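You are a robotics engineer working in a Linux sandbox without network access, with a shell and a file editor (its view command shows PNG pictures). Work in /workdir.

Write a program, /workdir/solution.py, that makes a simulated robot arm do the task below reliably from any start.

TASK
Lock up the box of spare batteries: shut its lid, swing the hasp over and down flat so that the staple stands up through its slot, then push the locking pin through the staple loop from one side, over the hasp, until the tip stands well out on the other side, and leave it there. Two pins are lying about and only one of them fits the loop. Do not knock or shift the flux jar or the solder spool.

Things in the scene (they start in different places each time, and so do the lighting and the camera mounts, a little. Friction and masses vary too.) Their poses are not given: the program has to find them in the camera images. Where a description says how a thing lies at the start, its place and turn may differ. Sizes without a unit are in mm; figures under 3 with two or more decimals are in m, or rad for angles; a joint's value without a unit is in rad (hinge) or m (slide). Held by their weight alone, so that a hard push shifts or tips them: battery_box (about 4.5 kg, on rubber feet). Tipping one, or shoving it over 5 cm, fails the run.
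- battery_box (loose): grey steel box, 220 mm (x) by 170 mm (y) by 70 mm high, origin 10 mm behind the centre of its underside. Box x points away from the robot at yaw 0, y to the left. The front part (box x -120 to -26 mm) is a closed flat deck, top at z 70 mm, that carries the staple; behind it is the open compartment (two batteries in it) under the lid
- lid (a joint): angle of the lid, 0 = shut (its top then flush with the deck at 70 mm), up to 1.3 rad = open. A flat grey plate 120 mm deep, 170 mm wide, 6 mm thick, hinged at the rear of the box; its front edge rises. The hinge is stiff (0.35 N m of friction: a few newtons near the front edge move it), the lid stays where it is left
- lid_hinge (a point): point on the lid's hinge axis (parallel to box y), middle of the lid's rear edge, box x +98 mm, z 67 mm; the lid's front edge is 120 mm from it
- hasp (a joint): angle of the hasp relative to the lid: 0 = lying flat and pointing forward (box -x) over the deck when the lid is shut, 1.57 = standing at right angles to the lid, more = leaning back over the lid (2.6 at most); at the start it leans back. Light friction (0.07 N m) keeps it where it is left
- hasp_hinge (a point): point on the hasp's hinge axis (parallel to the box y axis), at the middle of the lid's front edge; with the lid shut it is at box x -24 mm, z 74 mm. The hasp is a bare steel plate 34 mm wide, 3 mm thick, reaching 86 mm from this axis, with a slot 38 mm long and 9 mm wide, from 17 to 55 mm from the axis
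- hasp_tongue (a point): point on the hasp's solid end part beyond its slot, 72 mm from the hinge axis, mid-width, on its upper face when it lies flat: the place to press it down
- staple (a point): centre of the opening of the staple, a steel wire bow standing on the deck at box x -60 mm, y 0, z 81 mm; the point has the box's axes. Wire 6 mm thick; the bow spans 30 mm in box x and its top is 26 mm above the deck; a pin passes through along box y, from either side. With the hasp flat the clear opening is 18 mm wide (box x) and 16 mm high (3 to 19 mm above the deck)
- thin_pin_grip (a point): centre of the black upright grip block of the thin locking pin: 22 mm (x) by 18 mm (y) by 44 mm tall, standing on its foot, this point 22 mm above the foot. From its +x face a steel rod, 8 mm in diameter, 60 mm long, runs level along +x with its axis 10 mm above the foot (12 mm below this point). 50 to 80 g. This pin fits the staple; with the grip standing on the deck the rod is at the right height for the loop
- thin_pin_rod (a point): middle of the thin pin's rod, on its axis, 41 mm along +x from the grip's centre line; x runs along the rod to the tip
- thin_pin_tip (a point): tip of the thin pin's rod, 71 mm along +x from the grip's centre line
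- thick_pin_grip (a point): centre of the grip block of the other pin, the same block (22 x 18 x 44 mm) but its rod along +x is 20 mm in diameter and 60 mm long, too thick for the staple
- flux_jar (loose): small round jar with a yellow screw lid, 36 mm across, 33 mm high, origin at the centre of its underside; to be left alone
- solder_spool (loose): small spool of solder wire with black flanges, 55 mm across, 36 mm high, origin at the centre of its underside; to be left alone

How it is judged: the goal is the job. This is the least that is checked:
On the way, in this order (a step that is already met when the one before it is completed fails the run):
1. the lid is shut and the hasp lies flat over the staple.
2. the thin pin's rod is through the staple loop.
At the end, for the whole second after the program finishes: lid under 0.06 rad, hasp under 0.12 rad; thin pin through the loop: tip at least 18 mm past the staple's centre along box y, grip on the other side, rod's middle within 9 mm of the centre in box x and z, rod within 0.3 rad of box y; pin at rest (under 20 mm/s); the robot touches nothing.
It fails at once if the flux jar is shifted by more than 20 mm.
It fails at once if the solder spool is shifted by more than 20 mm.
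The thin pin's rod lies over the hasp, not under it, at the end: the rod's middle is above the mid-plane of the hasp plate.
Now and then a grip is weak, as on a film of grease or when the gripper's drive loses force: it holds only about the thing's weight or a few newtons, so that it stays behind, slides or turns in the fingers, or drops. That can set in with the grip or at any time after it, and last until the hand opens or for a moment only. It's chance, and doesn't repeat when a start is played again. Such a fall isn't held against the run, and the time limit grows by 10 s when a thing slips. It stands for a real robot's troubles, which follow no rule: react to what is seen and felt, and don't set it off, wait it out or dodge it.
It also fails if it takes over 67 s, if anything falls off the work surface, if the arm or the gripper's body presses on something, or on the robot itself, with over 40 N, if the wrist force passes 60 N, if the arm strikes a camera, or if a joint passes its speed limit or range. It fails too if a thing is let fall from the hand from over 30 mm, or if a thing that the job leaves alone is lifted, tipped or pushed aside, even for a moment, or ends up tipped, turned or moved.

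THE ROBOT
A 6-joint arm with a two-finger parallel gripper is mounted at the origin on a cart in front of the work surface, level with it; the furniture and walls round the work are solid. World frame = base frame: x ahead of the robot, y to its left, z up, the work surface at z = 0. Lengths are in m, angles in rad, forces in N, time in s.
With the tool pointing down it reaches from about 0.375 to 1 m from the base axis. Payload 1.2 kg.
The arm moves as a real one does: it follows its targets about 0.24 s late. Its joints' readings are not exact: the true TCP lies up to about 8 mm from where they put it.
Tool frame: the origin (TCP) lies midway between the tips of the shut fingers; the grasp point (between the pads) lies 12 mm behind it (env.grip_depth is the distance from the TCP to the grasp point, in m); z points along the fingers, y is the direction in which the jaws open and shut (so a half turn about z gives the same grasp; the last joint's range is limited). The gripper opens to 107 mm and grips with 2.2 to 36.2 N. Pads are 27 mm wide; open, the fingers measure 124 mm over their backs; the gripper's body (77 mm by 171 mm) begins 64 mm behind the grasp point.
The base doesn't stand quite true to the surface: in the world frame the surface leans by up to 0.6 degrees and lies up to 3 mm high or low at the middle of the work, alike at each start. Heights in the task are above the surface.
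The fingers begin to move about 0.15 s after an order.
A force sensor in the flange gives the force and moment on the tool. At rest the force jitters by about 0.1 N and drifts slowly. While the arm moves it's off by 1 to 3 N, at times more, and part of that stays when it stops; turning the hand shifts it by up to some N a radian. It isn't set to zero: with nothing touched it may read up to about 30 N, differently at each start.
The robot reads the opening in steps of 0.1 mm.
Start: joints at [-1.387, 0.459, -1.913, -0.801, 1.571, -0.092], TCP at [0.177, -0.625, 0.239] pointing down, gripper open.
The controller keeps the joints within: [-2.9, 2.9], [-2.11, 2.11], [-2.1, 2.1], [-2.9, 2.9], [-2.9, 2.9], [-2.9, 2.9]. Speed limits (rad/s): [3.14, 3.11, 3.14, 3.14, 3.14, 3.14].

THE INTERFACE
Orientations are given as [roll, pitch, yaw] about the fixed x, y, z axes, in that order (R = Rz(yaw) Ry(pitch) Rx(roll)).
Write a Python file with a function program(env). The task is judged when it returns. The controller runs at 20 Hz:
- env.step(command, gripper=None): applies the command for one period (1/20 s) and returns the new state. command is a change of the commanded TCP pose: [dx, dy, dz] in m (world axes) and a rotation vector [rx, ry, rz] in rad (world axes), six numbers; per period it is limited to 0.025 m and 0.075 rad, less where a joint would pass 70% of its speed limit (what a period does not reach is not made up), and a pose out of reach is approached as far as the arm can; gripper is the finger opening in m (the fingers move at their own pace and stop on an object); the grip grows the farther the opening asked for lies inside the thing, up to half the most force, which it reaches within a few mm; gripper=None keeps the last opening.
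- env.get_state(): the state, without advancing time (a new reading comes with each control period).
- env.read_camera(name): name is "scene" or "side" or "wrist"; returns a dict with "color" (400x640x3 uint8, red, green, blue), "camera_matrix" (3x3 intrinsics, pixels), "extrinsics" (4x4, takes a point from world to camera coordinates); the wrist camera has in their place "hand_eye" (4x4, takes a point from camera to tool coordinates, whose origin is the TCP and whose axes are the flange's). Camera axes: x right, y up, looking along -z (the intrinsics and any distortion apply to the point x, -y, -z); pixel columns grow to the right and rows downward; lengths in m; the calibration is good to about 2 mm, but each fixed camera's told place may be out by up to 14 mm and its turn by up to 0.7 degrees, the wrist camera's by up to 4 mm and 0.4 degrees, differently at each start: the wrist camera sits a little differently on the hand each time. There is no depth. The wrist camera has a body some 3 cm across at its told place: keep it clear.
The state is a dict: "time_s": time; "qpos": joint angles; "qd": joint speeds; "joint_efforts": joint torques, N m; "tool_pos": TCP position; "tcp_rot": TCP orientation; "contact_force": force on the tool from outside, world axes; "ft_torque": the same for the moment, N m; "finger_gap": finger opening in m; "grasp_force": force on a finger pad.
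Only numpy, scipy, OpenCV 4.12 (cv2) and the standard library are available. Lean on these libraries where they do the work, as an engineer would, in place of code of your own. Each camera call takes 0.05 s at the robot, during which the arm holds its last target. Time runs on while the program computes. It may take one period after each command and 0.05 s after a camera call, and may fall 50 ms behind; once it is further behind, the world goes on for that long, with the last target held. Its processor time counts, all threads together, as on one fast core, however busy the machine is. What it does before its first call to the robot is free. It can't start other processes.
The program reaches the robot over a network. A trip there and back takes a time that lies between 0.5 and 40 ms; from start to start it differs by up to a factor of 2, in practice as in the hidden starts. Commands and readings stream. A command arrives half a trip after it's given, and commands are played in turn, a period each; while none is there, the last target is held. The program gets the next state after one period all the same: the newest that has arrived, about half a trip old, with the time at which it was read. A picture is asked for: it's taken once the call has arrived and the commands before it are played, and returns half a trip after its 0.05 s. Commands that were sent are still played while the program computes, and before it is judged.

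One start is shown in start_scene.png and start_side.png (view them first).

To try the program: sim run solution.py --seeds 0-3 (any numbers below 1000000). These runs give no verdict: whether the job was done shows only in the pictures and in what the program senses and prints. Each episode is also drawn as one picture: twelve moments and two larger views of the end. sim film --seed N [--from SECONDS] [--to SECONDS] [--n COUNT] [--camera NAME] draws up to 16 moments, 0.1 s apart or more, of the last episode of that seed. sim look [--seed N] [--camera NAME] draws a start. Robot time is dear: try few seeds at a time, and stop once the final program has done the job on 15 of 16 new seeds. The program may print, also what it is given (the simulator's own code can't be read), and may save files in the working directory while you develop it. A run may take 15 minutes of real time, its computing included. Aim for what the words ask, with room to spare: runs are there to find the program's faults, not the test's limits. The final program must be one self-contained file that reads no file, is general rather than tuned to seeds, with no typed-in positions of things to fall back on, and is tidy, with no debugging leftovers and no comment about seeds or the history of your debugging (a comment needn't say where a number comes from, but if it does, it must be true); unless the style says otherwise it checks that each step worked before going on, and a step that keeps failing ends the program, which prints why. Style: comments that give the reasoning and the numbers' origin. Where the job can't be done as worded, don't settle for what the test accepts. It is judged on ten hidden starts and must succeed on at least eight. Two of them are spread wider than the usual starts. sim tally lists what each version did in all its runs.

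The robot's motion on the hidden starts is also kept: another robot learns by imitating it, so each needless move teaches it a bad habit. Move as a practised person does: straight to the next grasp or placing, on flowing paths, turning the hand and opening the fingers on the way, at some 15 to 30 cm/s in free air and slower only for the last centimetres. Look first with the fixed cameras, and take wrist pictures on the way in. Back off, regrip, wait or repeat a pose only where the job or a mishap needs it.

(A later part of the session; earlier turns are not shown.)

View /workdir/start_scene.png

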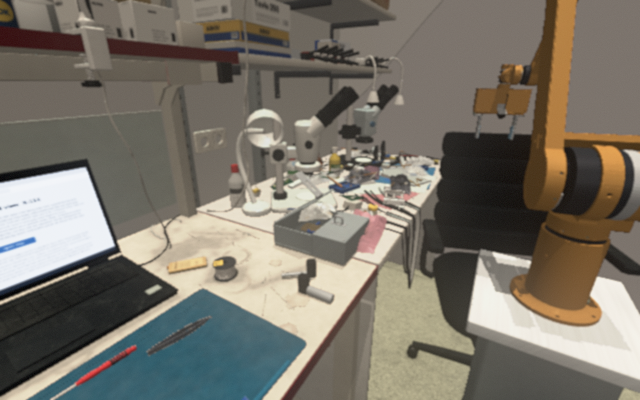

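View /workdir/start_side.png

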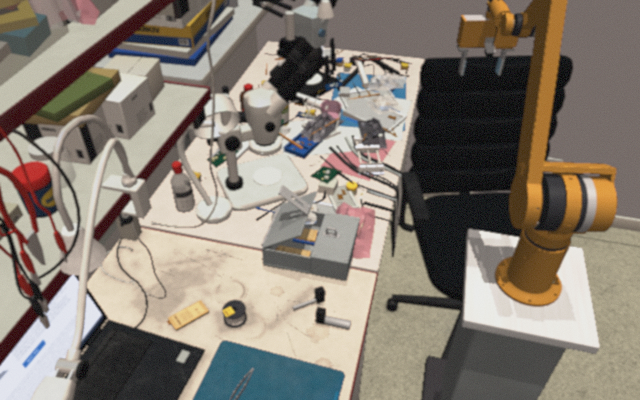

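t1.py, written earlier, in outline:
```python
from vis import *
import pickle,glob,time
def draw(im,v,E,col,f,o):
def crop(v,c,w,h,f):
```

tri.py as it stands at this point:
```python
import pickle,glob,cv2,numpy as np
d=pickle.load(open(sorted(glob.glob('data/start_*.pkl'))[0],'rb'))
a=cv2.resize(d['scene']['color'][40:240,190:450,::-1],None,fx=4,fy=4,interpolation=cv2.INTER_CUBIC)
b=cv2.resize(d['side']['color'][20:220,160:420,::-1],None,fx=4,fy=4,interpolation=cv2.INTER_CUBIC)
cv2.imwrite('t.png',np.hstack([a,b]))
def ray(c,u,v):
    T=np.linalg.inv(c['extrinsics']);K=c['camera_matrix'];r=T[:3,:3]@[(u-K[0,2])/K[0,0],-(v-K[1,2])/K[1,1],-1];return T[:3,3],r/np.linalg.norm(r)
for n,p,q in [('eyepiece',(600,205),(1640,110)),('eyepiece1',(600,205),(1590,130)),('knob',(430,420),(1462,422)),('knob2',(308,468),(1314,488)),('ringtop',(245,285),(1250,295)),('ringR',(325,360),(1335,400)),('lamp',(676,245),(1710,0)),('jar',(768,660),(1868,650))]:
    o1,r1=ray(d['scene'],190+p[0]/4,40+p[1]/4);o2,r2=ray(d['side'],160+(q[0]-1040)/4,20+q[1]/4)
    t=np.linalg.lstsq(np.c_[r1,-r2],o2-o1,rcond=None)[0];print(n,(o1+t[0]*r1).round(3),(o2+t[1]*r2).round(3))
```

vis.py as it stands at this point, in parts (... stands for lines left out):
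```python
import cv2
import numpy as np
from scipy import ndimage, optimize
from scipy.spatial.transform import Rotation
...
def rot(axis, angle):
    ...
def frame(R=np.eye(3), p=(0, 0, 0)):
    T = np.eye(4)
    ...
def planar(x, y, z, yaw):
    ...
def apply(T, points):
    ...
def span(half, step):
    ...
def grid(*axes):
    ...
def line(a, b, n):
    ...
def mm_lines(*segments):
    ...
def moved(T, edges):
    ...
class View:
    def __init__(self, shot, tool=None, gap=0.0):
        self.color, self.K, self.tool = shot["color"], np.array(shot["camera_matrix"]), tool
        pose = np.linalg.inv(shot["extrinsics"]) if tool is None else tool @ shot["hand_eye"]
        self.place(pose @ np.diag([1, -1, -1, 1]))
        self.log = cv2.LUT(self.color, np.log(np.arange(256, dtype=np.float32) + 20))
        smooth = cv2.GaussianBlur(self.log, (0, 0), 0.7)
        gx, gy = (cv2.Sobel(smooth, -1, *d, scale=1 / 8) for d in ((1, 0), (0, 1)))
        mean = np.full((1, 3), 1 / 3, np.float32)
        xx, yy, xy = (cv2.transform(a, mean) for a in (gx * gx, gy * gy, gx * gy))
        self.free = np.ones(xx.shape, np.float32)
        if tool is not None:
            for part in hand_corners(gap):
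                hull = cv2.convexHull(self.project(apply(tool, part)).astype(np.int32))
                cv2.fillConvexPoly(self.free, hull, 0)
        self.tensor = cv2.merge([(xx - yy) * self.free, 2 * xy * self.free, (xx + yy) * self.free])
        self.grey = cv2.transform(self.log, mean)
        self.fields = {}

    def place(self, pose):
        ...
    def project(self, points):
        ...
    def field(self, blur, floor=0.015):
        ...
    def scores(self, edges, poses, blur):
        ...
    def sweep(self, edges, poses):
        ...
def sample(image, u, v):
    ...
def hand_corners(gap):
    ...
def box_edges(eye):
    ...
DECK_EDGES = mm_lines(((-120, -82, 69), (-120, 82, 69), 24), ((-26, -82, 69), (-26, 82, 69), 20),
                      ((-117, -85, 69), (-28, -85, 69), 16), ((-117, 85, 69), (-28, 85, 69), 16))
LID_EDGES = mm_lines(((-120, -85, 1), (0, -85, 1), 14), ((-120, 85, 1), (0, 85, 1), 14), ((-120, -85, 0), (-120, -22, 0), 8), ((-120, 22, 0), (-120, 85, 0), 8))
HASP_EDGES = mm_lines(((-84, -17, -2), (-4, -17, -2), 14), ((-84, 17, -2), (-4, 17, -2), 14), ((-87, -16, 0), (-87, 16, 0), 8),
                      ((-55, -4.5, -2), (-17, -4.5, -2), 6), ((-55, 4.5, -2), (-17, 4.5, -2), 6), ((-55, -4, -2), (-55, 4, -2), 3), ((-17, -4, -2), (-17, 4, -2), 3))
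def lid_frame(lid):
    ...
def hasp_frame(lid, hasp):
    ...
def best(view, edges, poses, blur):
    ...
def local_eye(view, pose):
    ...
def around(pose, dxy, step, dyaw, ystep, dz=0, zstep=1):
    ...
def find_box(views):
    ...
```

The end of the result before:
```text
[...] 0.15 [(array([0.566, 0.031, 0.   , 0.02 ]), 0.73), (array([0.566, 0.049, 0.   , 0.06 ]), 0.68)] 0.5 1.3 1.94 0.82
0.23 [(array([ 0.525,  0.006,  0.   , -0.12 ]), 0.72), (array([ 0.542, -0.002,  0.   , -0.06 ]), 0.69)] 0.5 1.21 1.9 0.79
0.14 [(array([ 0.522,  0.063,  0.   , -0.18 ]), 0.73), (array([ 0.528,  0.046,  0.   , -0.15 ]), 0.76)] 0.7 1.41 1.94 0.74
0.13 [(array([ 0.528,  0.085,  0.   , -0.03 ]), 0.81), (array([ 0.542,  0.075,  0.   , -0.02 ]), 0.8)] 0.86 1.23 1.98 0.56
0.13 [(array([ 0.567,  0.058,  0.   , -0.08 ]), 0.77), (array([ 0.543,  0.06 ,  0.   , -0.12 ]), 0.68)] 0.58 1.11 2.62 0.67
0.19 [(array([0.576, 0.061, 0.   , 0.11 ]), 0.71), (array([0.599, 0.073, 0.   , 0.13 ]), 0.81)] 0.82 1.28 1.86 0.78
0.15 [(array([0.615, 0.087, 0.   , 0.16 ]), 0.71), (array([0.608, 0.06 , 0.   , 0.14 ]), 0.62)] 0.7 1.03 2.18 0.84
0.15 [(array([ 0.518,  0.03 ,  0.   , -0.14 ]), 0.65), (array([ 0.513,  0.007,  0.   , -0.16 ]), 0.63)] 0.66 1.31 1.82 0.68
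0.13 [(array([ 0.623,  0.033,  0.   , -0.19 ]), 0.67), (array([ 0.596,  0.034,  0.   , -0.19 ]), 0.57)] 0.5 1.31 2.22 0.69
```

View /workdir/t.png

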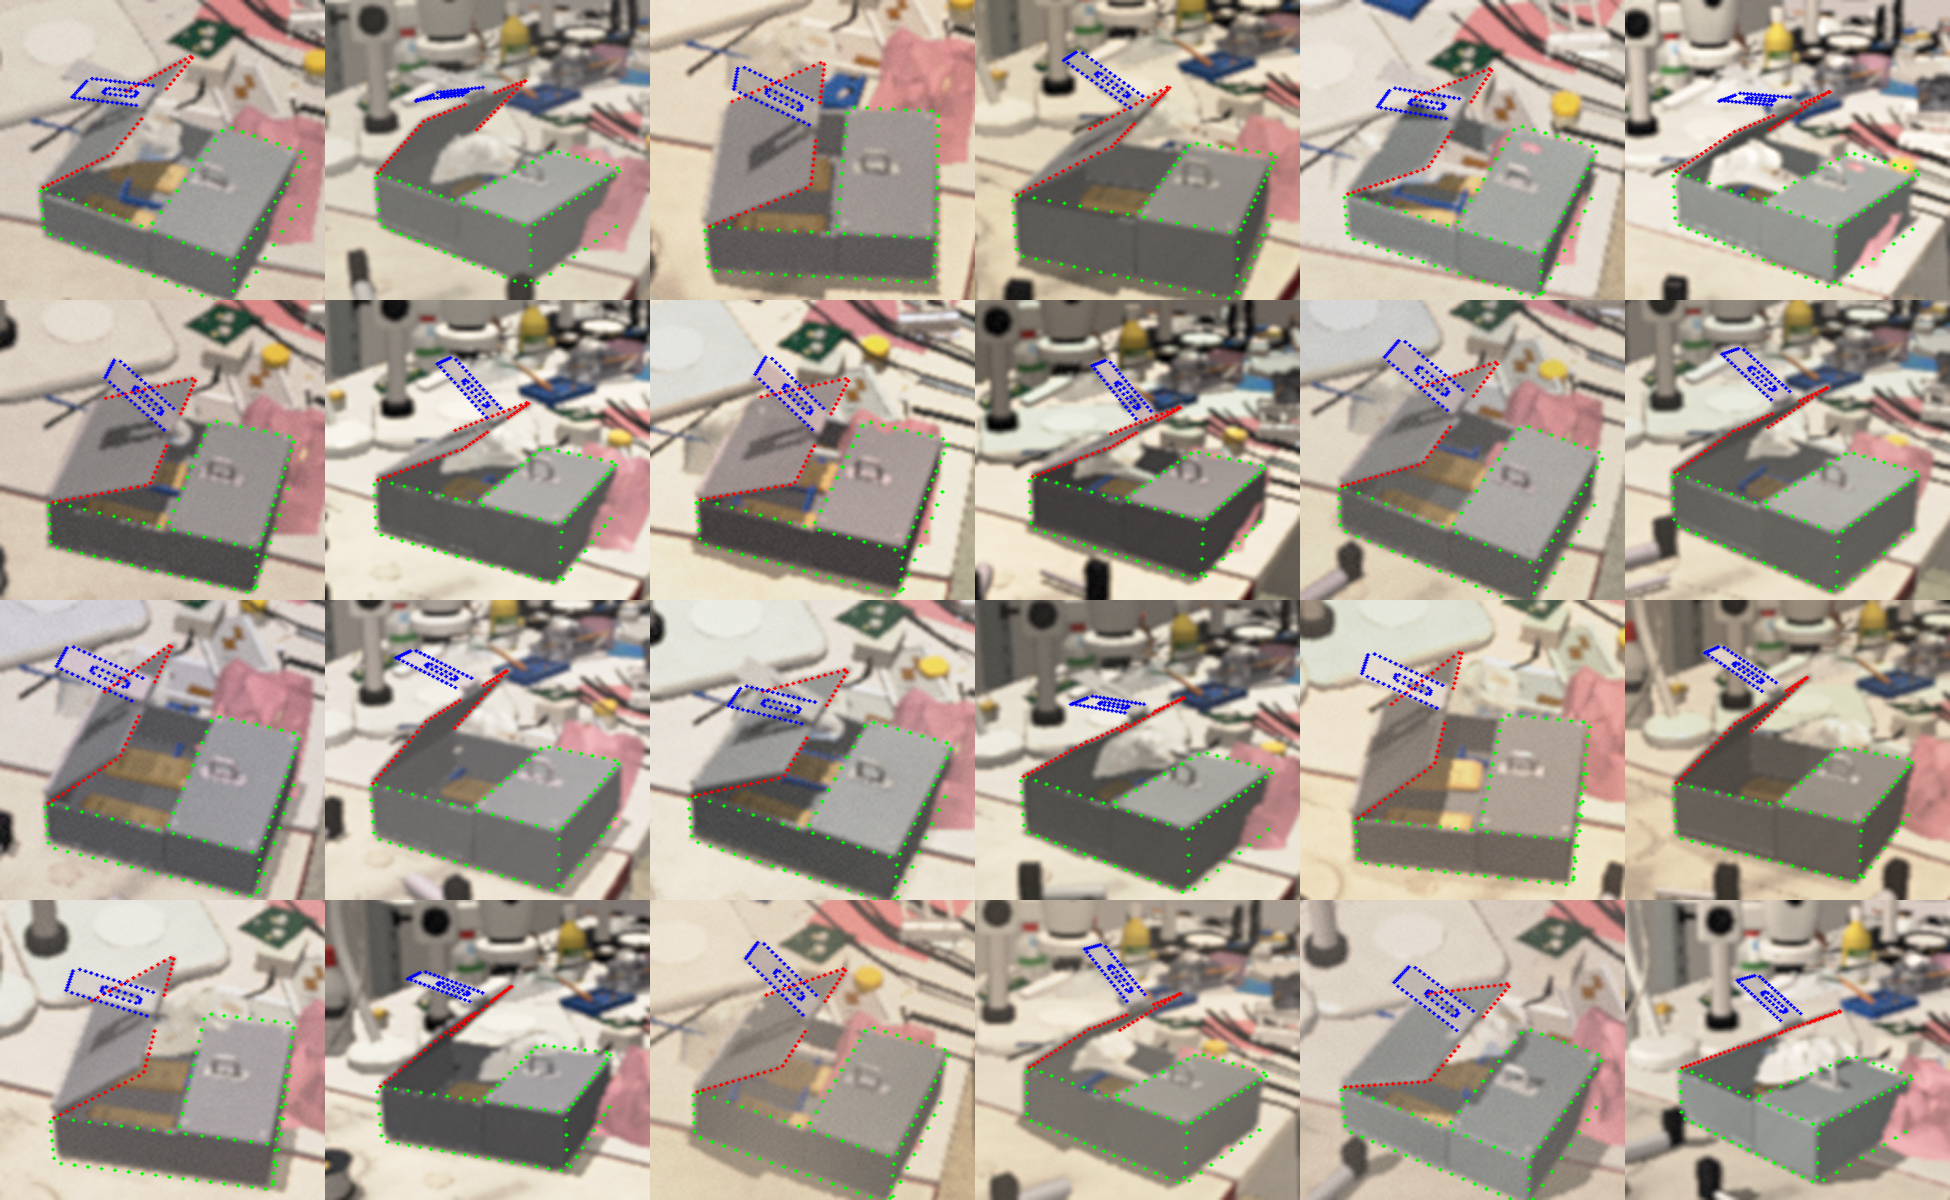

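```bash
cd /workdir; cat >> vis.py <<'E'

HALF = np.array([0.011, 0.009, 0.022])
ROD_Z, TIP_X = -0.012, 0.071
THIN, THICK = 0.004, 0.010

def block_edges():
    rows = []
    for axis, n in ((0, 4), (1, 3), (2, 7)):
        i, j = [k for k in range(3) if k != axis]
        for si, sj in grid([-1, 1], [-1, 1]):
            a, b = np.eye(3)[i] * si, np.eye(3)[j] * sj
            mid, half = (a + b) * (HALF - 0.0005), np.eye(3)[axis] * (HALF - 0.001)
            rows.append(np.hstack([line(mid - half, mid + half, n), np.tile(np.r_[a, b], (n, 1))]))
    return np.vstack(rows)
BLOCK = block_edges()

def pin_scores(view, poses, shifts, radius, blur):
    """poses k x4x4, shifts j x 3 -> block, rod scores k x j"""
    R, p = poses[:, :3, :3], poses[:, :3, 3]
    eye = np.einsum("kji,kj->ki", R, view.eye - p)[:, None]
    sight = eye - BLOCK[:, :3]
    outline = (sight * BLOCK[:, 6:9]).sum(-1) * (sight * BLOCK[:, 9:]).sum(-1) < 0
    keep = np.argsort(~outline, 1, kind="stable")[:, :28]
    block, outline = BLOCK[keep], np.take_along_axis(outline, keep, 1)
    across = np.cross([1, 0, 0], eye - [0, 0, ROD_Z])
    across /= np.linalg.norm(across, axis=-1, keepdims=True)
    along = np.r_[np.tile(np.linspace(0.016, 0.068, 10), 2), [TIP_X] * 3][:, None]
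    offset = np.r_[[1] * 10, [-1] * 10, -0.4, 0, 0.4][:, None]
    rod = along * [1, 0, 0] + [0, 0, ROD_Z] + radius * offset * across
    ray = eye - [TIP_X, 0, ROD_Z]
    rim = np.cross(across, [1, 0, 0])
    rod[:, 20:] -= radius * np.sign(ray[..., :1]) * np.sign((rim * ray).sum(-1, keepdims=True)) * rim * 0.95
    rod_dir = np.where(along < TIP_X, [1, 0, 0], across)
    t = (np.array([-HALF, HALF])[:, None, None] - rod) / (eye - rod)
    shown = np.maximum(t.min(0).max(-1), 0) > t.max(0).min(-1)
    to_image = lambda x: view.project(x @ R.transpose(0, 2, 1) + p[:, None])
    points = np.concatenate([block[..., :3], rod], 1)
    uv = to_image(points)
    d = to_image(points + 1e-3 * np.concatenate([block[..., 3:6], rod_dir], 1)) - uv
    normal = d[..., ::-1] * [1, -1] / np.linalg.norm(d, axis=-1, keepdims=True)
    inside = np.concatenate([0 * block[..., :3], np.broadcast_to(np.minimum(along, .06) * [1, 0, 0] + [0, 0, ROD_Z], rod.shape)], 1)
    normal *= np.sign(((uv - to_image(inside)) * normal).sum(-1, keepdims=True))
    uv, normal = uv.astype(np.float32), normal.astype(np.float32)
    centre = p.mean(0)
    slide = (view.project(centre + shifts) - view.project(centre)).astype(np.float32)
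    def look(image, at):
        u, v = (at[:, None, :, i] + slide[None, :, None, i] for i in (0, 1))
        return sample(image, u.reshape(-1, u.shape[-1]), v.reshape(-1, u.shape[-1])).reshape(u.shape + image.shape[2:])
    f = look(view.field(blur), uv)
    nx, ny = normal[:, None, :, 0], normal[:, None, :, 1]
    edge = f[..., 0] * (nx * nx - ny * ny) + 2 * f[..., 1] * nx * ny
    reach = np.float32(1.0 + blur)
    dark = np.tanh((look(view.grey, uv[:, :28] + reach * normal[:, :28]) - look(view.grey, uv[:, :28] - reach * normal[:, :28])) / 0.4)
    blue = np.tanh((look(view.blue, uv[:, 28:] - reach * normal[:, 28:]) - look(view.blue, uv[:, 28:] + reach * normal[:, 28:])) / 0.06)
    wb = (outline / outline.sum(1, keepdims=True))[..., None].astype(np.float32)
    wr = (shown / np.maximum(shown.sum(1, keepdims=True), 14))[..., None].astype(np.float32)
    return (0.5 * (edge[..., :28] + dark) @ wb)[..., 0], (0.5 * (edge[..., 28:] + blue) @ wr)[..., 0]

def fit_pin(view, poses, shifts, radius, blur):
    block, rod = pin_scores(view, poses, shifts, radius, blur)
    k, j = np.unravel_index((block + rod).argmax(), block.shape)
    return frame(p=shifts[j]) @ poses[k], block[k, j], rod[k, j]

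def turned(pose, angles, axis=(0, 0, 1)):
    poses = np.tile(pose, (len(angles), 1, 1))
    poses[:, :3, :3] = Rotation.from_rotvec(np.outer(angles, axis)).as_matrix() @ pose[:3, :3]
    return poses

def flat(half, step):
    return grid(span(half, step), span(half, step), [0.0])

def dark_spots(views, centre, half, count):
    xs, ys = centre[0] + span(half[0], 0.003), centre[1] + span(half[1], 0.003)
    spots = grid(xs, ys, [centre[2]])
    total = 0
    for view in views:
        def grey(offset):
            uv = view.project(spots + offset)
            return sample(view.grey, *uv.reshape(len(xs), len(ys), 2).transpose(2, 0, 1))
        sight = view.eye - centre
        side = np.cross([0, 0, 1], sight); side /= np.linalg.norm(side)
        ups = np.outer([-0.013, 0, 0.013], [0, 0, 1])
        inner = np.max([grey(u) for u in ups], 0)
        ring = [grey(u + s * 0.02 * side) for u in ups for s in (-1, 1)] + [grey([0, 0, s * 0.045]) for s in (-1, 1)]
        total = total + ndimage.maximum_filter(np.mean(np.tanh((np.array(ring) - inner) / 0.5), 0), 3)
    total = ndimage.gaussian_filter(total, 1) / len(views)
    peaks = np.flatnonzero(total == ndimage.maximum_filter(total, 11))
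    peaks = peaks[np.argsort(-total.flat[peaks])][:count]
    return spots[peaks], total.flat[peaks]
E
sed -i 's/^        self.fields = {}/        self.blue = smooth[..., 2] - smooth[..., 0]\n        self.fields = {}/' vis.py
cat > t2.py <<'E'
from t1 import *
def drawpin(im,v,T,r,col,f,o):
    P=lambda x:tuple(((v.project(apply(T,x))+.5-o)*f*16).astype(int))
    for e in grid([-1,1],[-1,1],[-1,1]):
        for k in range(3):
            if e[k]<0: g=e.copy();g[k]=1;cv2.line(im,P(e*HALF),P(g*HALF),col,1,cv2.LINE_AA,4)
    cv2.line(im,P([.011,0,ROD_Z]),P([TIP_X,0,ROD_Z]),col,1,cv2.LINE_AA,4)
if __name__=='__main__':
  ims=[]
  for f in sorted(glob.glob('data/start_*.pkl')):
    d=pickle.load(open(f,'rb'));V=[View(d[n]) for n in('side','scene')]
    r=find_box(V);m=(r[0][0]+r[1][0])/2
    for v,(p,s) in zip(V,r): v.place(frame(p=m[:3]-p[:3])@v.pose)
    t=time.process_time()
    S,sc=dark_spots(V,np.array([.58,.2,.022]),(.22,.3),4)
    H=np.arange(0,2*np.pi,np.pi/36);out=[]
    print('---',f)
    for s,c in zip(S,sc):
        o=[]
        for rad in (THIN,THICK):
            tot=0;per=[]
            for v in V:
                b,ro=pin_scores(v,turned(frame(p=s),H),flat(.01,.002),rad,.6);x=(b+ro);per.append(x);tot=tot+x.max(1)
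            k=tot.argmax();o.append((tot[k]/2,H[k],[flat(.01,.002)[x[k].argmax()] for x in per]))
        print(s.round(3),round(c,2),[(round(float(a),2),round(float(b),2)) for a,b,_ in o]);out.append((s,o))
    print(time.process_time()-t)
    for i,v in enumerate(V):
        im,oo=crop(v,[.56,.25,0],160,110,2.5)
        for s,o in out:
            k=int(o[1][0]>o[0][0])
            if o[k][0]>.8: drawpin(im,v,planar(*(s+o[k][2][i]),o[k][1]),0,[(0,255,0),(0,0,255)][k],2.5,oo)
        ims.append(im)
  mont(ims,4)
E
OMP_NUM_THREADS=1 python3 t2.py
```

View /workdir/t.png

```text
--- data/start_1799217216396.pkl
[0.433 0.185 0.022] 0.97 [(1.51, 1.31), (1.17, 1.4)]
[0.601 0.203 0.022] 0.94 [(1.07, 2.36), (1.39, 2.36)]
[0.703 0.419 0.022] 0.78 [(0.71, 1.48), (0.69, 1.4)]
[0.685 0.215 0.022] 0.65 [(0.62, 0.79), (0.73, 5.41)]
0.3499969559999999
--- data/start_1799217216854.pkl
[0.544 0.32  0.022] 0.99 [(1.6, 3.4), (1.25, 3.4)]
[0.601 0.326 0.022] 0.99 [(1.3, 5.76), (1.59, 5.76)]
[0.709 0.416 0.022] 0.84 [(0.79, 1.48), (0.73, 1.4)]
[0.703 0.221 0.022] 0.65 [(0.63, 0.61), (0.66, 0.7)]
0.35131640100000006
--- data/start_1799217241730.pkl
[0.529 0.227 0.022] 0.99 [(1.5, 3.4), (1.15, 3.58)]
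[0.577 0.341 0.022] 0.99 [(1.36, 4.28), (1.53, 4.36)]
[0.712 0.434 0.022] 0.74 [(0.78, 1.48), (0.7, 1.48)]
[0.424 0.071 0.022] 0.72 [(0.93, 4.71), (1.08, 4.8)]
0.3484614690000001
--- data/start_1799217243670.pkl
[0.595 0.302 0.022] 0.99 [(1.48, 3.4), (1.17, 3.4)]
[0.397 0.329 0.022] 0.99 [(1.4, 5.59), (1.59, 5.5)]
[0.718 0.416 0.022] 0.82 [(0.79, 1.48), (0.75, 1.48)]
[0.706 0.176 0.022] 0.65 [(0.68, 6.02), (0.71, 6.11)]
0.3310784400000002
--- data/start_1799217244336.pkl
[0.589 0.26  0.022] 1.0 [(1.3, 5.15), (1.51, 5.15)]
[0.496 0.182 0.022] 0.99 [(1.39, 6.11), (1.24, 5.24)]
[0.718 0.419 0.022] 0.83 [(0.78, 1.57), (0.76, 1.48)]
[0.679 0.287 0.022] 0.74 [(0.72, 5.76), (0.8, 5.5)]
0.3335895070000001
--- data/start_1799217244588.pkl
[0.604 0.179 0.022] 0.95 [(1.27, 1.13), (1.43, 1.05)]
[0.604 0.284 0.022] 0.95 [(1.51, 4.19), (1.3, 4.19)]
[0.712 0.422 0.022] 0.77 [(0.69, 1.48), (0.7, 1.4)]
[ 0.403 -0.001  0.022] 0.71 [(0.88, 1.48), (0.98, 4.89)]
0.33045326399999997
--- data/start_1799217247492.pkl
[0.682 0.173 0.022] 0.99 [(1.38, 1.48), (1.14, 1.57)]
[0.481 0.251 0.022] 0.98 [(1.39, 5.85), (1.6, 5.93)]
[0.727 0.419 0.022] 0.82 [(0.79, 1.57), (0.75, 1.48)]
[0.415 0.02  0.022] 0.65 [(0.83, 4.8), (1.01, 4.8)]
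0.3322319939999998
--- data/start_1799217250849.pkl
[0.478 0.275 0.022] 0.98 [(1.39, 4.36), (1.18, 4.54)]
[0.562 0.242 0.022] 0.98 [(1.42, 3.67), (1.43, 3.67)]
[0.706 0.422 0.022] 0.82 [(0.7, 1.57), (0.74, 1.48)]
[0.676 0.251 0.022] 0.72 [(0.72, 0.7), (0.84, 5.5)]
0.334239492
--- data/start_1799217251397.pkl
[0.415 0.137 0.022] 0.96 [(1.25, 1.48), (1.38, 1.4)]
[0.547 0.242 0.022] 0.95 [(1.57, 0.35), (1.27, 0.35)]
[0.721 0.401 0.022] 0.81 [(0.72, 1.57), (0.72, 1.48)]
[0.712 0.248 0.022] 0.65 [(0.7, 6.2), (0.62, 6.2)]
0.3313935609999996
--- data/start_1799217252239.pkl
[0.394 0.284 0.022] 0.98 [(1.41, 0.87), (1.52, 0.79)]
[0.535 0.335 0.022] 0.97 [(1.49, 5.85), (1.18, 5.76)]
[0.706 0.431 0.022] 0.79 [(0.77, 1.57), (0.7, 1.48)]
[0.661 0.269 0.022] 0.62 [(0.58, 5.32), (0.67, 0.35)]
0.328963388
--- data/start_1799217253753.pkl
[0.625 0.248 0.022] 0.87 [(1.48, 1.13), (1.28, 1.13)]
[0.52  0.269 0.022] 0.8 [(1.3, 4.36), (1.51, 4.36)]
[0.712 0.428 0.022] 0.68 [(0.73, 1.57), (0.6, 1.4)]
[ 0.394 -0.028  0.022] 0.6 [(0.82, 1.4), (0.87, 4.8)]
0.3414975990000002
--- data/start_1799217254947.pkl
[0.589 0.212 0.022] 0.94 [(1.53, 2.97), (1.1, 5.41)]
[0.688 0.149 0.022] 0.93 [(1.28, 1.31), (1.34, 1.31)]
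[0.718 0.416 0.022] 0.82 [(0.8, 1.57), (0.75, 1.48)]
[0.718 0.269 0.022] 0.55 [(0.64, 0.79), (0.6, 1.05)]
0.3529131129999996
```

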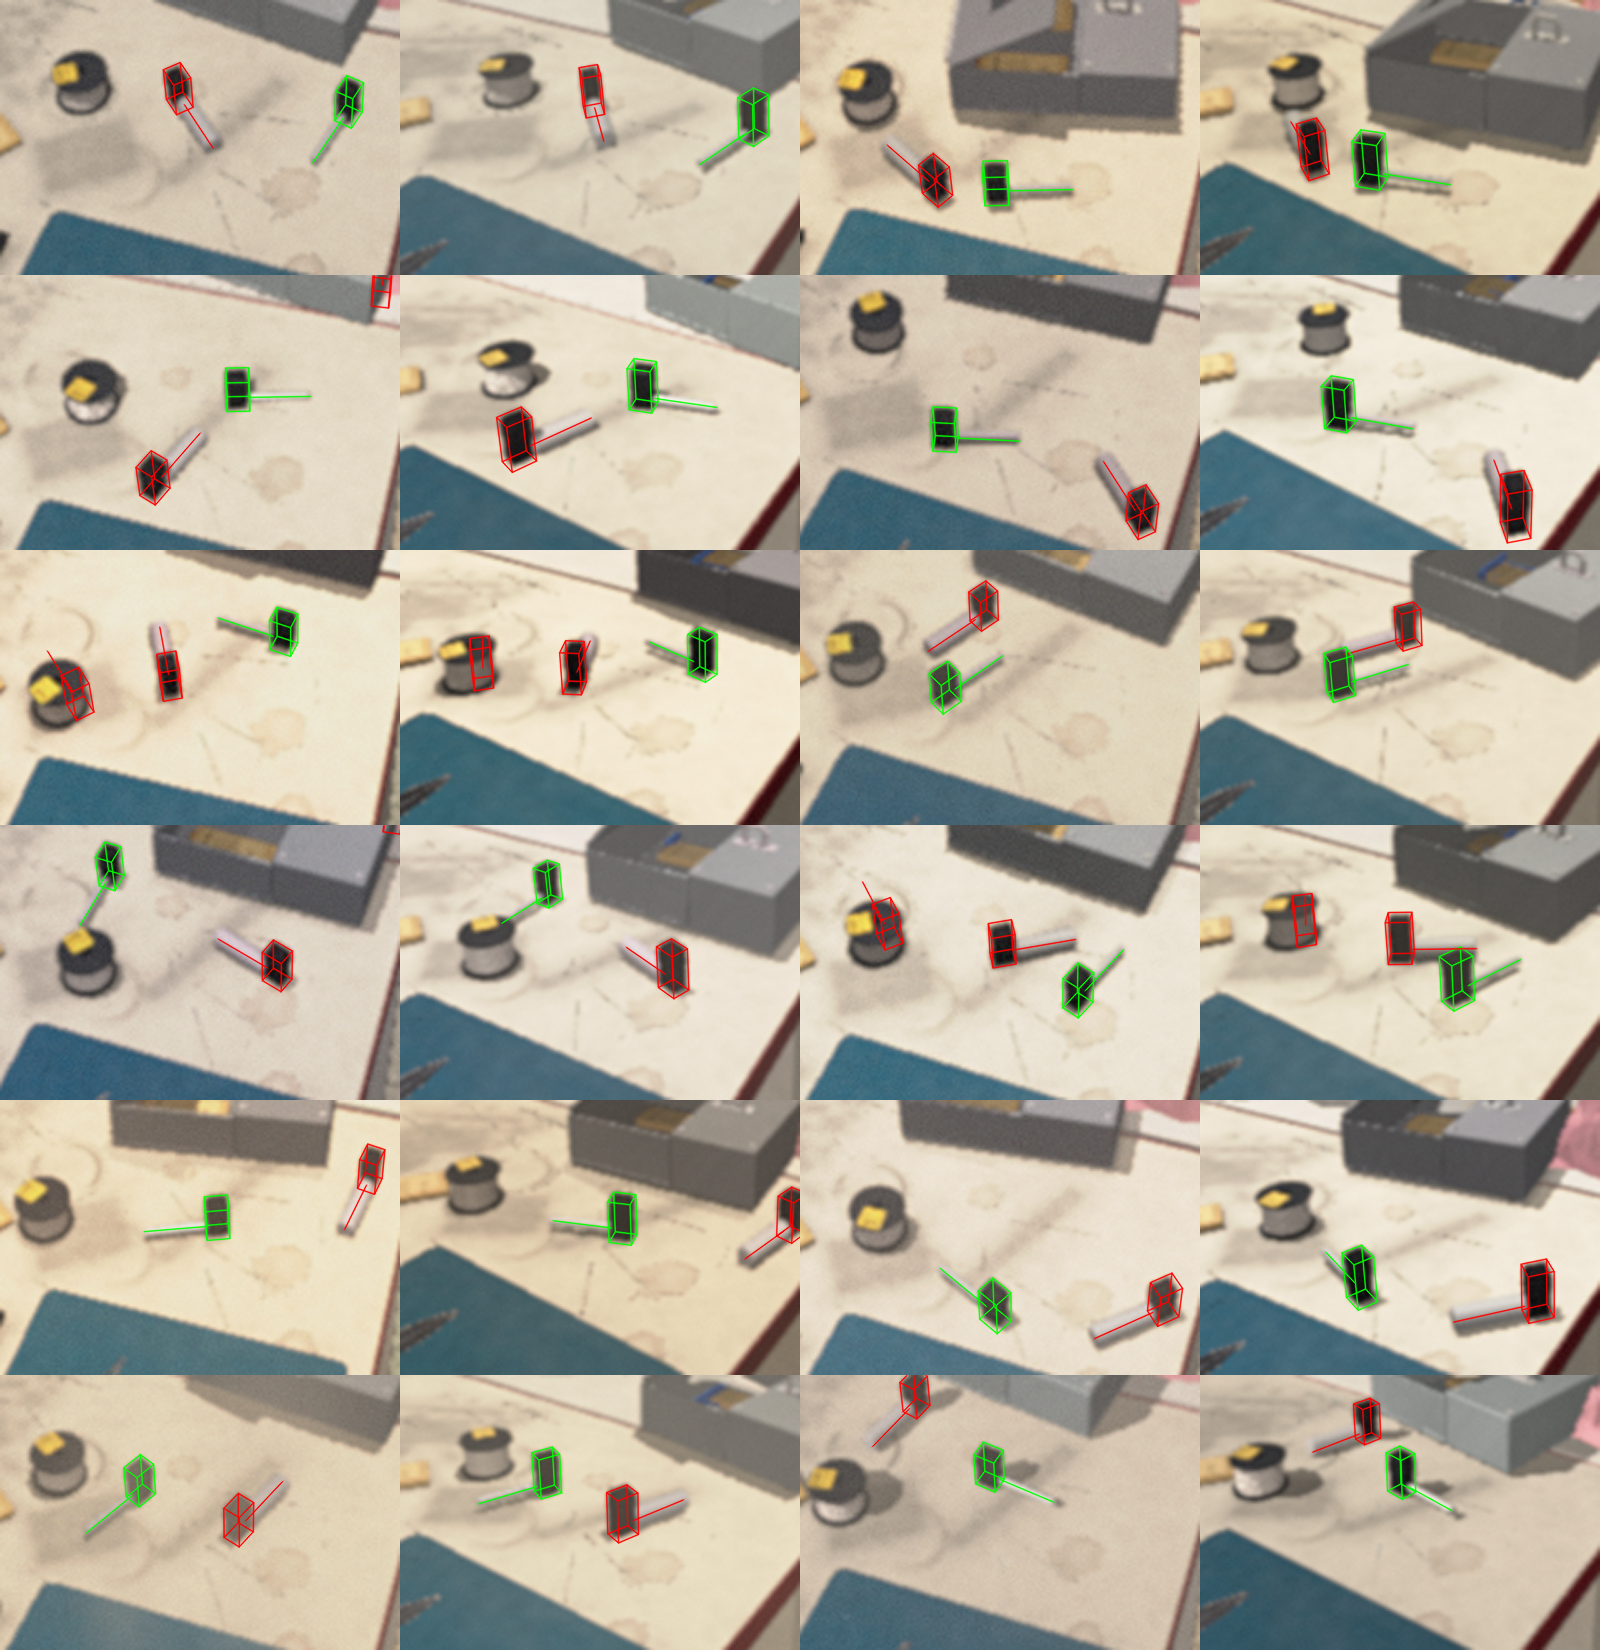

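```bash
cd /workdir; cat > t3.py <<'E'
from t2 import *
def pose(s): return frame(Rotation.from_euler('xyz',s['tcp_rot']).as_matrix(),s['tool_pos'])
def fit(v,p,E):
    p,s=best(v,E,around(p,.028,.004,.06,.03,.012,.012),2.0)
    p,s=best(v,E,around(p,.004,.001,.03,.01,.009,.003),1.0)
    return best(v,E,around(p,.001,.0005,.006,.003,.003,.001),.6)
if __name__=='__main__':
  ims=[]
  for f in sorted(glob.glob('data/fly_*.pkl')):
    d=pickle.load(open(f,'rb'));V=[View(d[n]) for n in('side','scene')]
    r=find_box(V);m=(r[0][0]+r[1][0])/2;print('fixed',r[0][0].round(3),r[1][0].round(3))
    for tag,a,b,c,n in d['pics'][2:5]:
        t=time.process_time();v=View(c,pose(b),b['finger_gap']);t1=time.process_time()-t
        p,s=fit(v,m,DECK_EDGES);t2=time.process_time()-t
        A=np.arange(.3,1.3,.02);sl=np.array([v.scores(moved(lid_frame(x),LID_EDGES),p[None],1).mean() for x in A]);x=A[sl.argmax()]
        H=np.arange(1.3,2.65,.03);sh=np.array([v.scores(moved(hasp_frame(x,h),HASP_EDGES),p[None],1).mean() for h in H]);h=H[sh.argmax()]
        print(tag,p.round(4),round(s,2),(b['tool_pos']-a['tool_pos']).round(4),round(b['time_s']-a['time_s'],3),'lid %.2f %.2f hasp %.2f %.2f'%(x,sl.max(),h,sh.max()),round(t1,3),round(t2,3))
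        im=v.color[...,::-1].copy();im[v.free==0]//=2;T=planar(*p);o=np.zeros(2)
        draw(im,v,moved(T,DECK_EDGES),(0,255,0),1,o);draw(im,v,moved(T@lid_frame(x),LID_EDGES),(0,0,255),1,o);draw(im,v,moved(T@hasp_frame(x,h),HASP_EDGES),(255,0,0),1,o);ims.append(im)
  mont(ims,3)
E
OMP_NUM_THREADS=1 python3 t3.py
cat > t4.py <<'E'
from vis import *
D=np.array([[0,-1,0],[0,0,-1],[1,0,0.]])
def ik(T,fold=True):
    W=T[:3,3]-.2178*T[:3,2];q1=np.arctan2(W[1],W[0])-np.arcsin(.06/np.hypot(*W[:2]))
    b,q5,c=Rotation.from_matrix(rot('z',-q1)@T[:3,:3]@D.T).as_euler('YZY')
    if fold: b,q5,c=b+np.pi,-q5,c+np.pi
    b%=2*np.pi;q6=(-c+np.pi)%(2*np.pi)-np.pi
    r=np.sqrt(W[0]**2+W[1]**2-.0036)-.1538*np.sin(b);z=W[2]-.2636-.1538*np.cos(b)
    e=np.arccos(np.clip((r*r+z*z-.5184**2-.3792**2)/(2*.5184*.3792),-1,1));q2=np.arctan2(r,z)-np.arctan2(.3792*np.sin(e),.5184+.3792*np.cos(e))
    return np.array([q1,q2,-e,b-q2-e,q5,q6]),rot('z',q1)@[r,0,z+.2636]
def hand(p,w):
    W=Rotation.from_euler('YZY',w*[1,1,-1]).as_matrix()@D
    return frame(rot('z',np.arctan2(p[1],p[0])-np.arcsin((.06+.2178*W[1,2])/np.hypot(*p[:2])))@W,p)
S=lambda u:(lambda u:u*u*(3-2*u))(np.clip(u,0,1))
for bx,by,yaw in((.51,-.03,-.3),(.62,.0,.2),(.53,.14,.2)):
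  B=planar(bx,by,0,yaw);E=B@frame(rot('y',-.25)@rot('z',np.pi/2)@rot('x',np.pi),(-.04,-.13,.27))
  q,_=ik(E);w1=np.array([q[1]-q[2]+q[3],q[4],q[5]]);w0=np.array([1.571,1.571,-.092]);p0=np.array([.177,-.625,.239])
  u=np.linspace(0,1,201);q5=w0[1]+u*(w1[1]-w0[1]);f=.5*S((w0[1]-q5)/(w0[1]-.2))+.5*S((-.2-q5)/(-.2-w1[1]))
  w=w0+np.c_[f,u,f]*(w1-w0);P=p0+u[:,None]*(E[:3,3]-p0)
  T=np.array([hand(p,x) for p,x in zip(P,w)]);Q=np.array([ik(t,x[1]<0)[0] for t,x in zip(T,w)]);J=np.array([ik(t,x[1]<0)[1] for t,x in zip(T,w)])
  R=Rotation.from_matrix(T[:,:3,:3]);dr=(R[1:]*R[:-1].inv()).magnitude()
  print(q.round(2),'rot',dr.sum(),'time',np.max([dr/1.35,np.abs(np.diff(Q,axis=0)).max(1)/1.9,np.linalg.norm(np.diff(P,axis=0),axis=1)/.3],0).sum())
  print(np.c_[P,Q,J][::20].round(2))
E
python3 t4.py
```

View /workdir/t.png

```text
fixed [ 0.548  0.04   0.    -0.23 ] [ 0.548  0.016  0.    -0.21 ]
mov [ 0.5685  0.037  -0.006  -0.184 ] 0.44 [ 0.0025  0.0157 -0.0003] 0.067 lid 0.80 0.31 hasp 2.17 0.09 0.19 0.403
a [ 0.5685  0.02    0.004  -0.193 ] 0.78 [ 0.      0.0001 -0.    ] 0.067 lid 0.74 0.34 hasp 2.23 0.60 0.379 0.404
b [ 0.5675  0.0235  0.001  -0.187 ] 0.67 [-0.      0.0001 -0.0001] 0.058 lid 0.78 0.46 hasp 2.05 0.12 0.009 0.034
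fixed [0.566 0.031 0.    0.02 ] [0.566 0.049 0.    0.06 ]
mov [ 0.5705  0.054  -0.004   0.026 ] 0.4 [ 0.0022  0.0137 -0.0002] 0.058 lid 0.50 0.23 hasp 1.30 0.00 0.008 0.033
a [0.5695 0.041  0.002  0.033 ] 0.87 [ 0.      0.0001 -0.    ] 0.058 lid 0.46 0.28 hasp 2.05 0.36 0.01 0.036
b [ 0.5685  0.0415 -0.001   0.027 ] 0.69 [-0.      0.0001 -0.0001] 0.067 lid 0.50 0.52 hasp 2.35 0.28 0.009 0.037
fixed [0.531 0.123 0.    0.17 ] [0.536 0.135 0.    0.17 ]
mov [ 0.5148  0.1295 -0.      0.094 ] 0.24 [ 0.0022  0.0137 -0.0002] 0.058 lid 0.30 0.00 hasp 1.30 0.00 0.01 0.035
a [0.5502 0.111  0.008  0.166 ] 0.49 [ 0.      0.0001 -0.    ] 0.058 lid 0.70 0.14 hasp 1.30 0.00 0.009 0.036
b [0.5452 0.1285 0.001  0.176 ] 0.89 [-0.      0.0001 -0.0001] 0.058 lid 0.58 0.41 hasp 1.99 0.36 0.009 0.036
fixed [ 0.545 -0.002  0.    -0.17 ] [ 0.51   0.009  0.    -0.18 ]
mov [ 0.5342 -0.0092 -0.007  -0.178 ] 0.67 [ 0.0026  0.0157 -0.0002] 0.067 lid 0.72 0.42 hasp 2.02 0.16 0.009 0.038
a [ 0.5332 -0.0222 -0.001  -0.175 ] 0.9 [ 0.      0.0001 -0.    ] 0.067 lid 0.70 0.57 hasp 2.17 0.71 0.009 0.035
b [ 0.5322 -0.0217 -0.003  -0.178 ] 0.59 [-0.      0.0001 -0.0001] 0.067 lid 0.70 0.38 hasp 1.72 0.17 0.009 0.039
[-0.47  0.46 -1.69  2.31 -1.61  1.41] rot 4.617396404280867 time 3.433515759520463
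[[ 0.18 -0.62  0.24 -1.39  0.46 -1.91 -0.8   1.57 -0.09  0.09 -0.48  0.46]
 [ 0.2  -0.58  0.24 -1.22  0.44 -1.87 -0.55  1.25  0.01  0.17 -0.47  0.48]
 [ 0.23 -0.53  0.25 -1.04  0.52 -1.72 -0.02  0.93  0.24  0.28 -0.48  0.48]
 [ 0.25 -0.48  0.25 -0.87  0.6  -1.69  0.41  0.62  0.49  0.37 -0.44  0.44]
 [ 0.28 -0.43  0.25 -0.7   0.58 -1.84  0.58  0.3   0.65  0.41 -0.35  0.41]
 [ 0.31 -0.38  0.25 -0.57  0.47 -2.1   0.45 -0.02  0.66  0.37 -0.24  0.41]
 [ 0.33 -0.34  0.26 -0.48  0.38 -2.3   0.38 -0.34  0.68  0.32 -0.17  0.4 ]
 [ 0.36 -0.29  0.26 -0.43  0.29 -2.29  0.8  -0.66  0.84  0.32 -0.15  0.44]
 [ 0.38 -0.24  0.26 -0.42  0.27 -2.08  1.5  -0.98  1.09  0.37 -0.17  0.5 ]
 [ 0.41 -0.19  0.27 -0.44  0.38 -1.81  2.08 -1.29  1.31  0.45 -0.21  0.52]
 [ 0.43 -0.14  0.27 -0.47  0.46 -1.69  2.31 -1.61  1.41  0.49 -0.25  0.52]]
[-0.36  0.77 -1.13  2.6  -1.7   1.02] rot 4.851136646045394 time 3.5940756650079004
[[ 0.18 -0.62  0.24 -1.39  0.46 -1.91 -0.8   1.57 -0.09  0.09 -0.48  0.46]
 [ 0.22 -0.58  0.24 -1.19  0.45 -1.85 -0.52  1.24 -0.01  0.19 -0.47  0.48]
 [ 0.26 -0.53  0.25 -0.98  0.55 -1.67  0.04  0.92  0.17  0.32 -0.48  0.48]
 [ 0.31 -0.48  0.25 -0.79  0.65 -1.61  0.49  0.59  0.36  0.43 -0.43  0.44]
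 [ 0.35 -0.43  0.25 -0.61  0.63 -1.74  0.66  0.26  0.46  0.47 -0.33  0.41]
 [ 0.39 -0.38  0.25 -0.48  0.54 -1.96  0.54 -0.07  0.47  0.44 -0.23  0.41]
 [ 0.43 -0.33  0.26 -0.39  0.47 -2.1   0.53 -0.39  0.49  0.41 -0.17  0.41]
 [ 0.48 -0.28  0.26 -0.35  0.41 -2.02  1.   -0.72  0.62  0.43 -0.15  0.45]
 [ 0.52 -0.23  0.26 -0.34  0.46 -1.73  1.71 -1.05  0.8   0.51 -0.18  0.51]
 [ 0.56 -0.18  0.27 -0.35  0.64 -1.36  2.32 -1.38  0.95  0.61 -0.22  0.52]
 [ 0.61 -0.14  0.27 -0.36  0.77 -1.13  2.6  -1.7   1.02  0.67 -0.26  0.51]]
[-0.14  0.57 -1.51  2.4  -1.65  1.24] rot 4.901178771514147 time 3.6350372723577564
[[ 0.18 -0.62  0.24 -1.39  0.46 -1.91 -0.8   1.57 -0.09  0.09 -0.48  0.46]
 [ 0.21 -0.56  0.24 -1.2   0.43 -1.9  -0.55  1.25  0.    0.18 -0.46  0.48]
 [ 0.24 -0.5   0.25 -0.99  0.49 -1.77 -0.03  0.93  0.21  0.3  -0.45  0.48]
 [ 0.28 -0.44  0.25 -0.77  0.57 -1.76  0.39  0.6   0.43  0.4  -0.39  0.44]
 [ 0.31 -0.37  0.25 -0.56  0.54 -1.93  0.54  0.28  0.57  0.43 -0.27  0.41]
 [ 0.35 -0.31  0.25 -0.38  0.44 -2.18  0.41 -0.04  0.57  0.38 -0.15  0.41]
 [ 0.38 -0.25  0.26 -0.25  0.36 -2.34  0.37 -0.36  0.6   0.33 -0.09  0.41]
 [ 0.41 -0.18  0.26 -0.18  0.27 -2.29  0.84 -0.69  0.75  0.34 -0.06  0.44]
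 [ 0.45 -0.12  0.26 -0.14  0.29 -2.03  1.55 -1.01  0.96  0.42 -0.06  0.5 ]
 [ 0.48 -0.06  0.27 -0.14  0.45 -1.71  2.14 -1.33  1.15  0.54 -0.07  0.52]
 [ 0.52  0.    0.27 -0.14  0.57 -1.51  2.4  -1.65  1.24  0.6  -0.09  0.52]]
```

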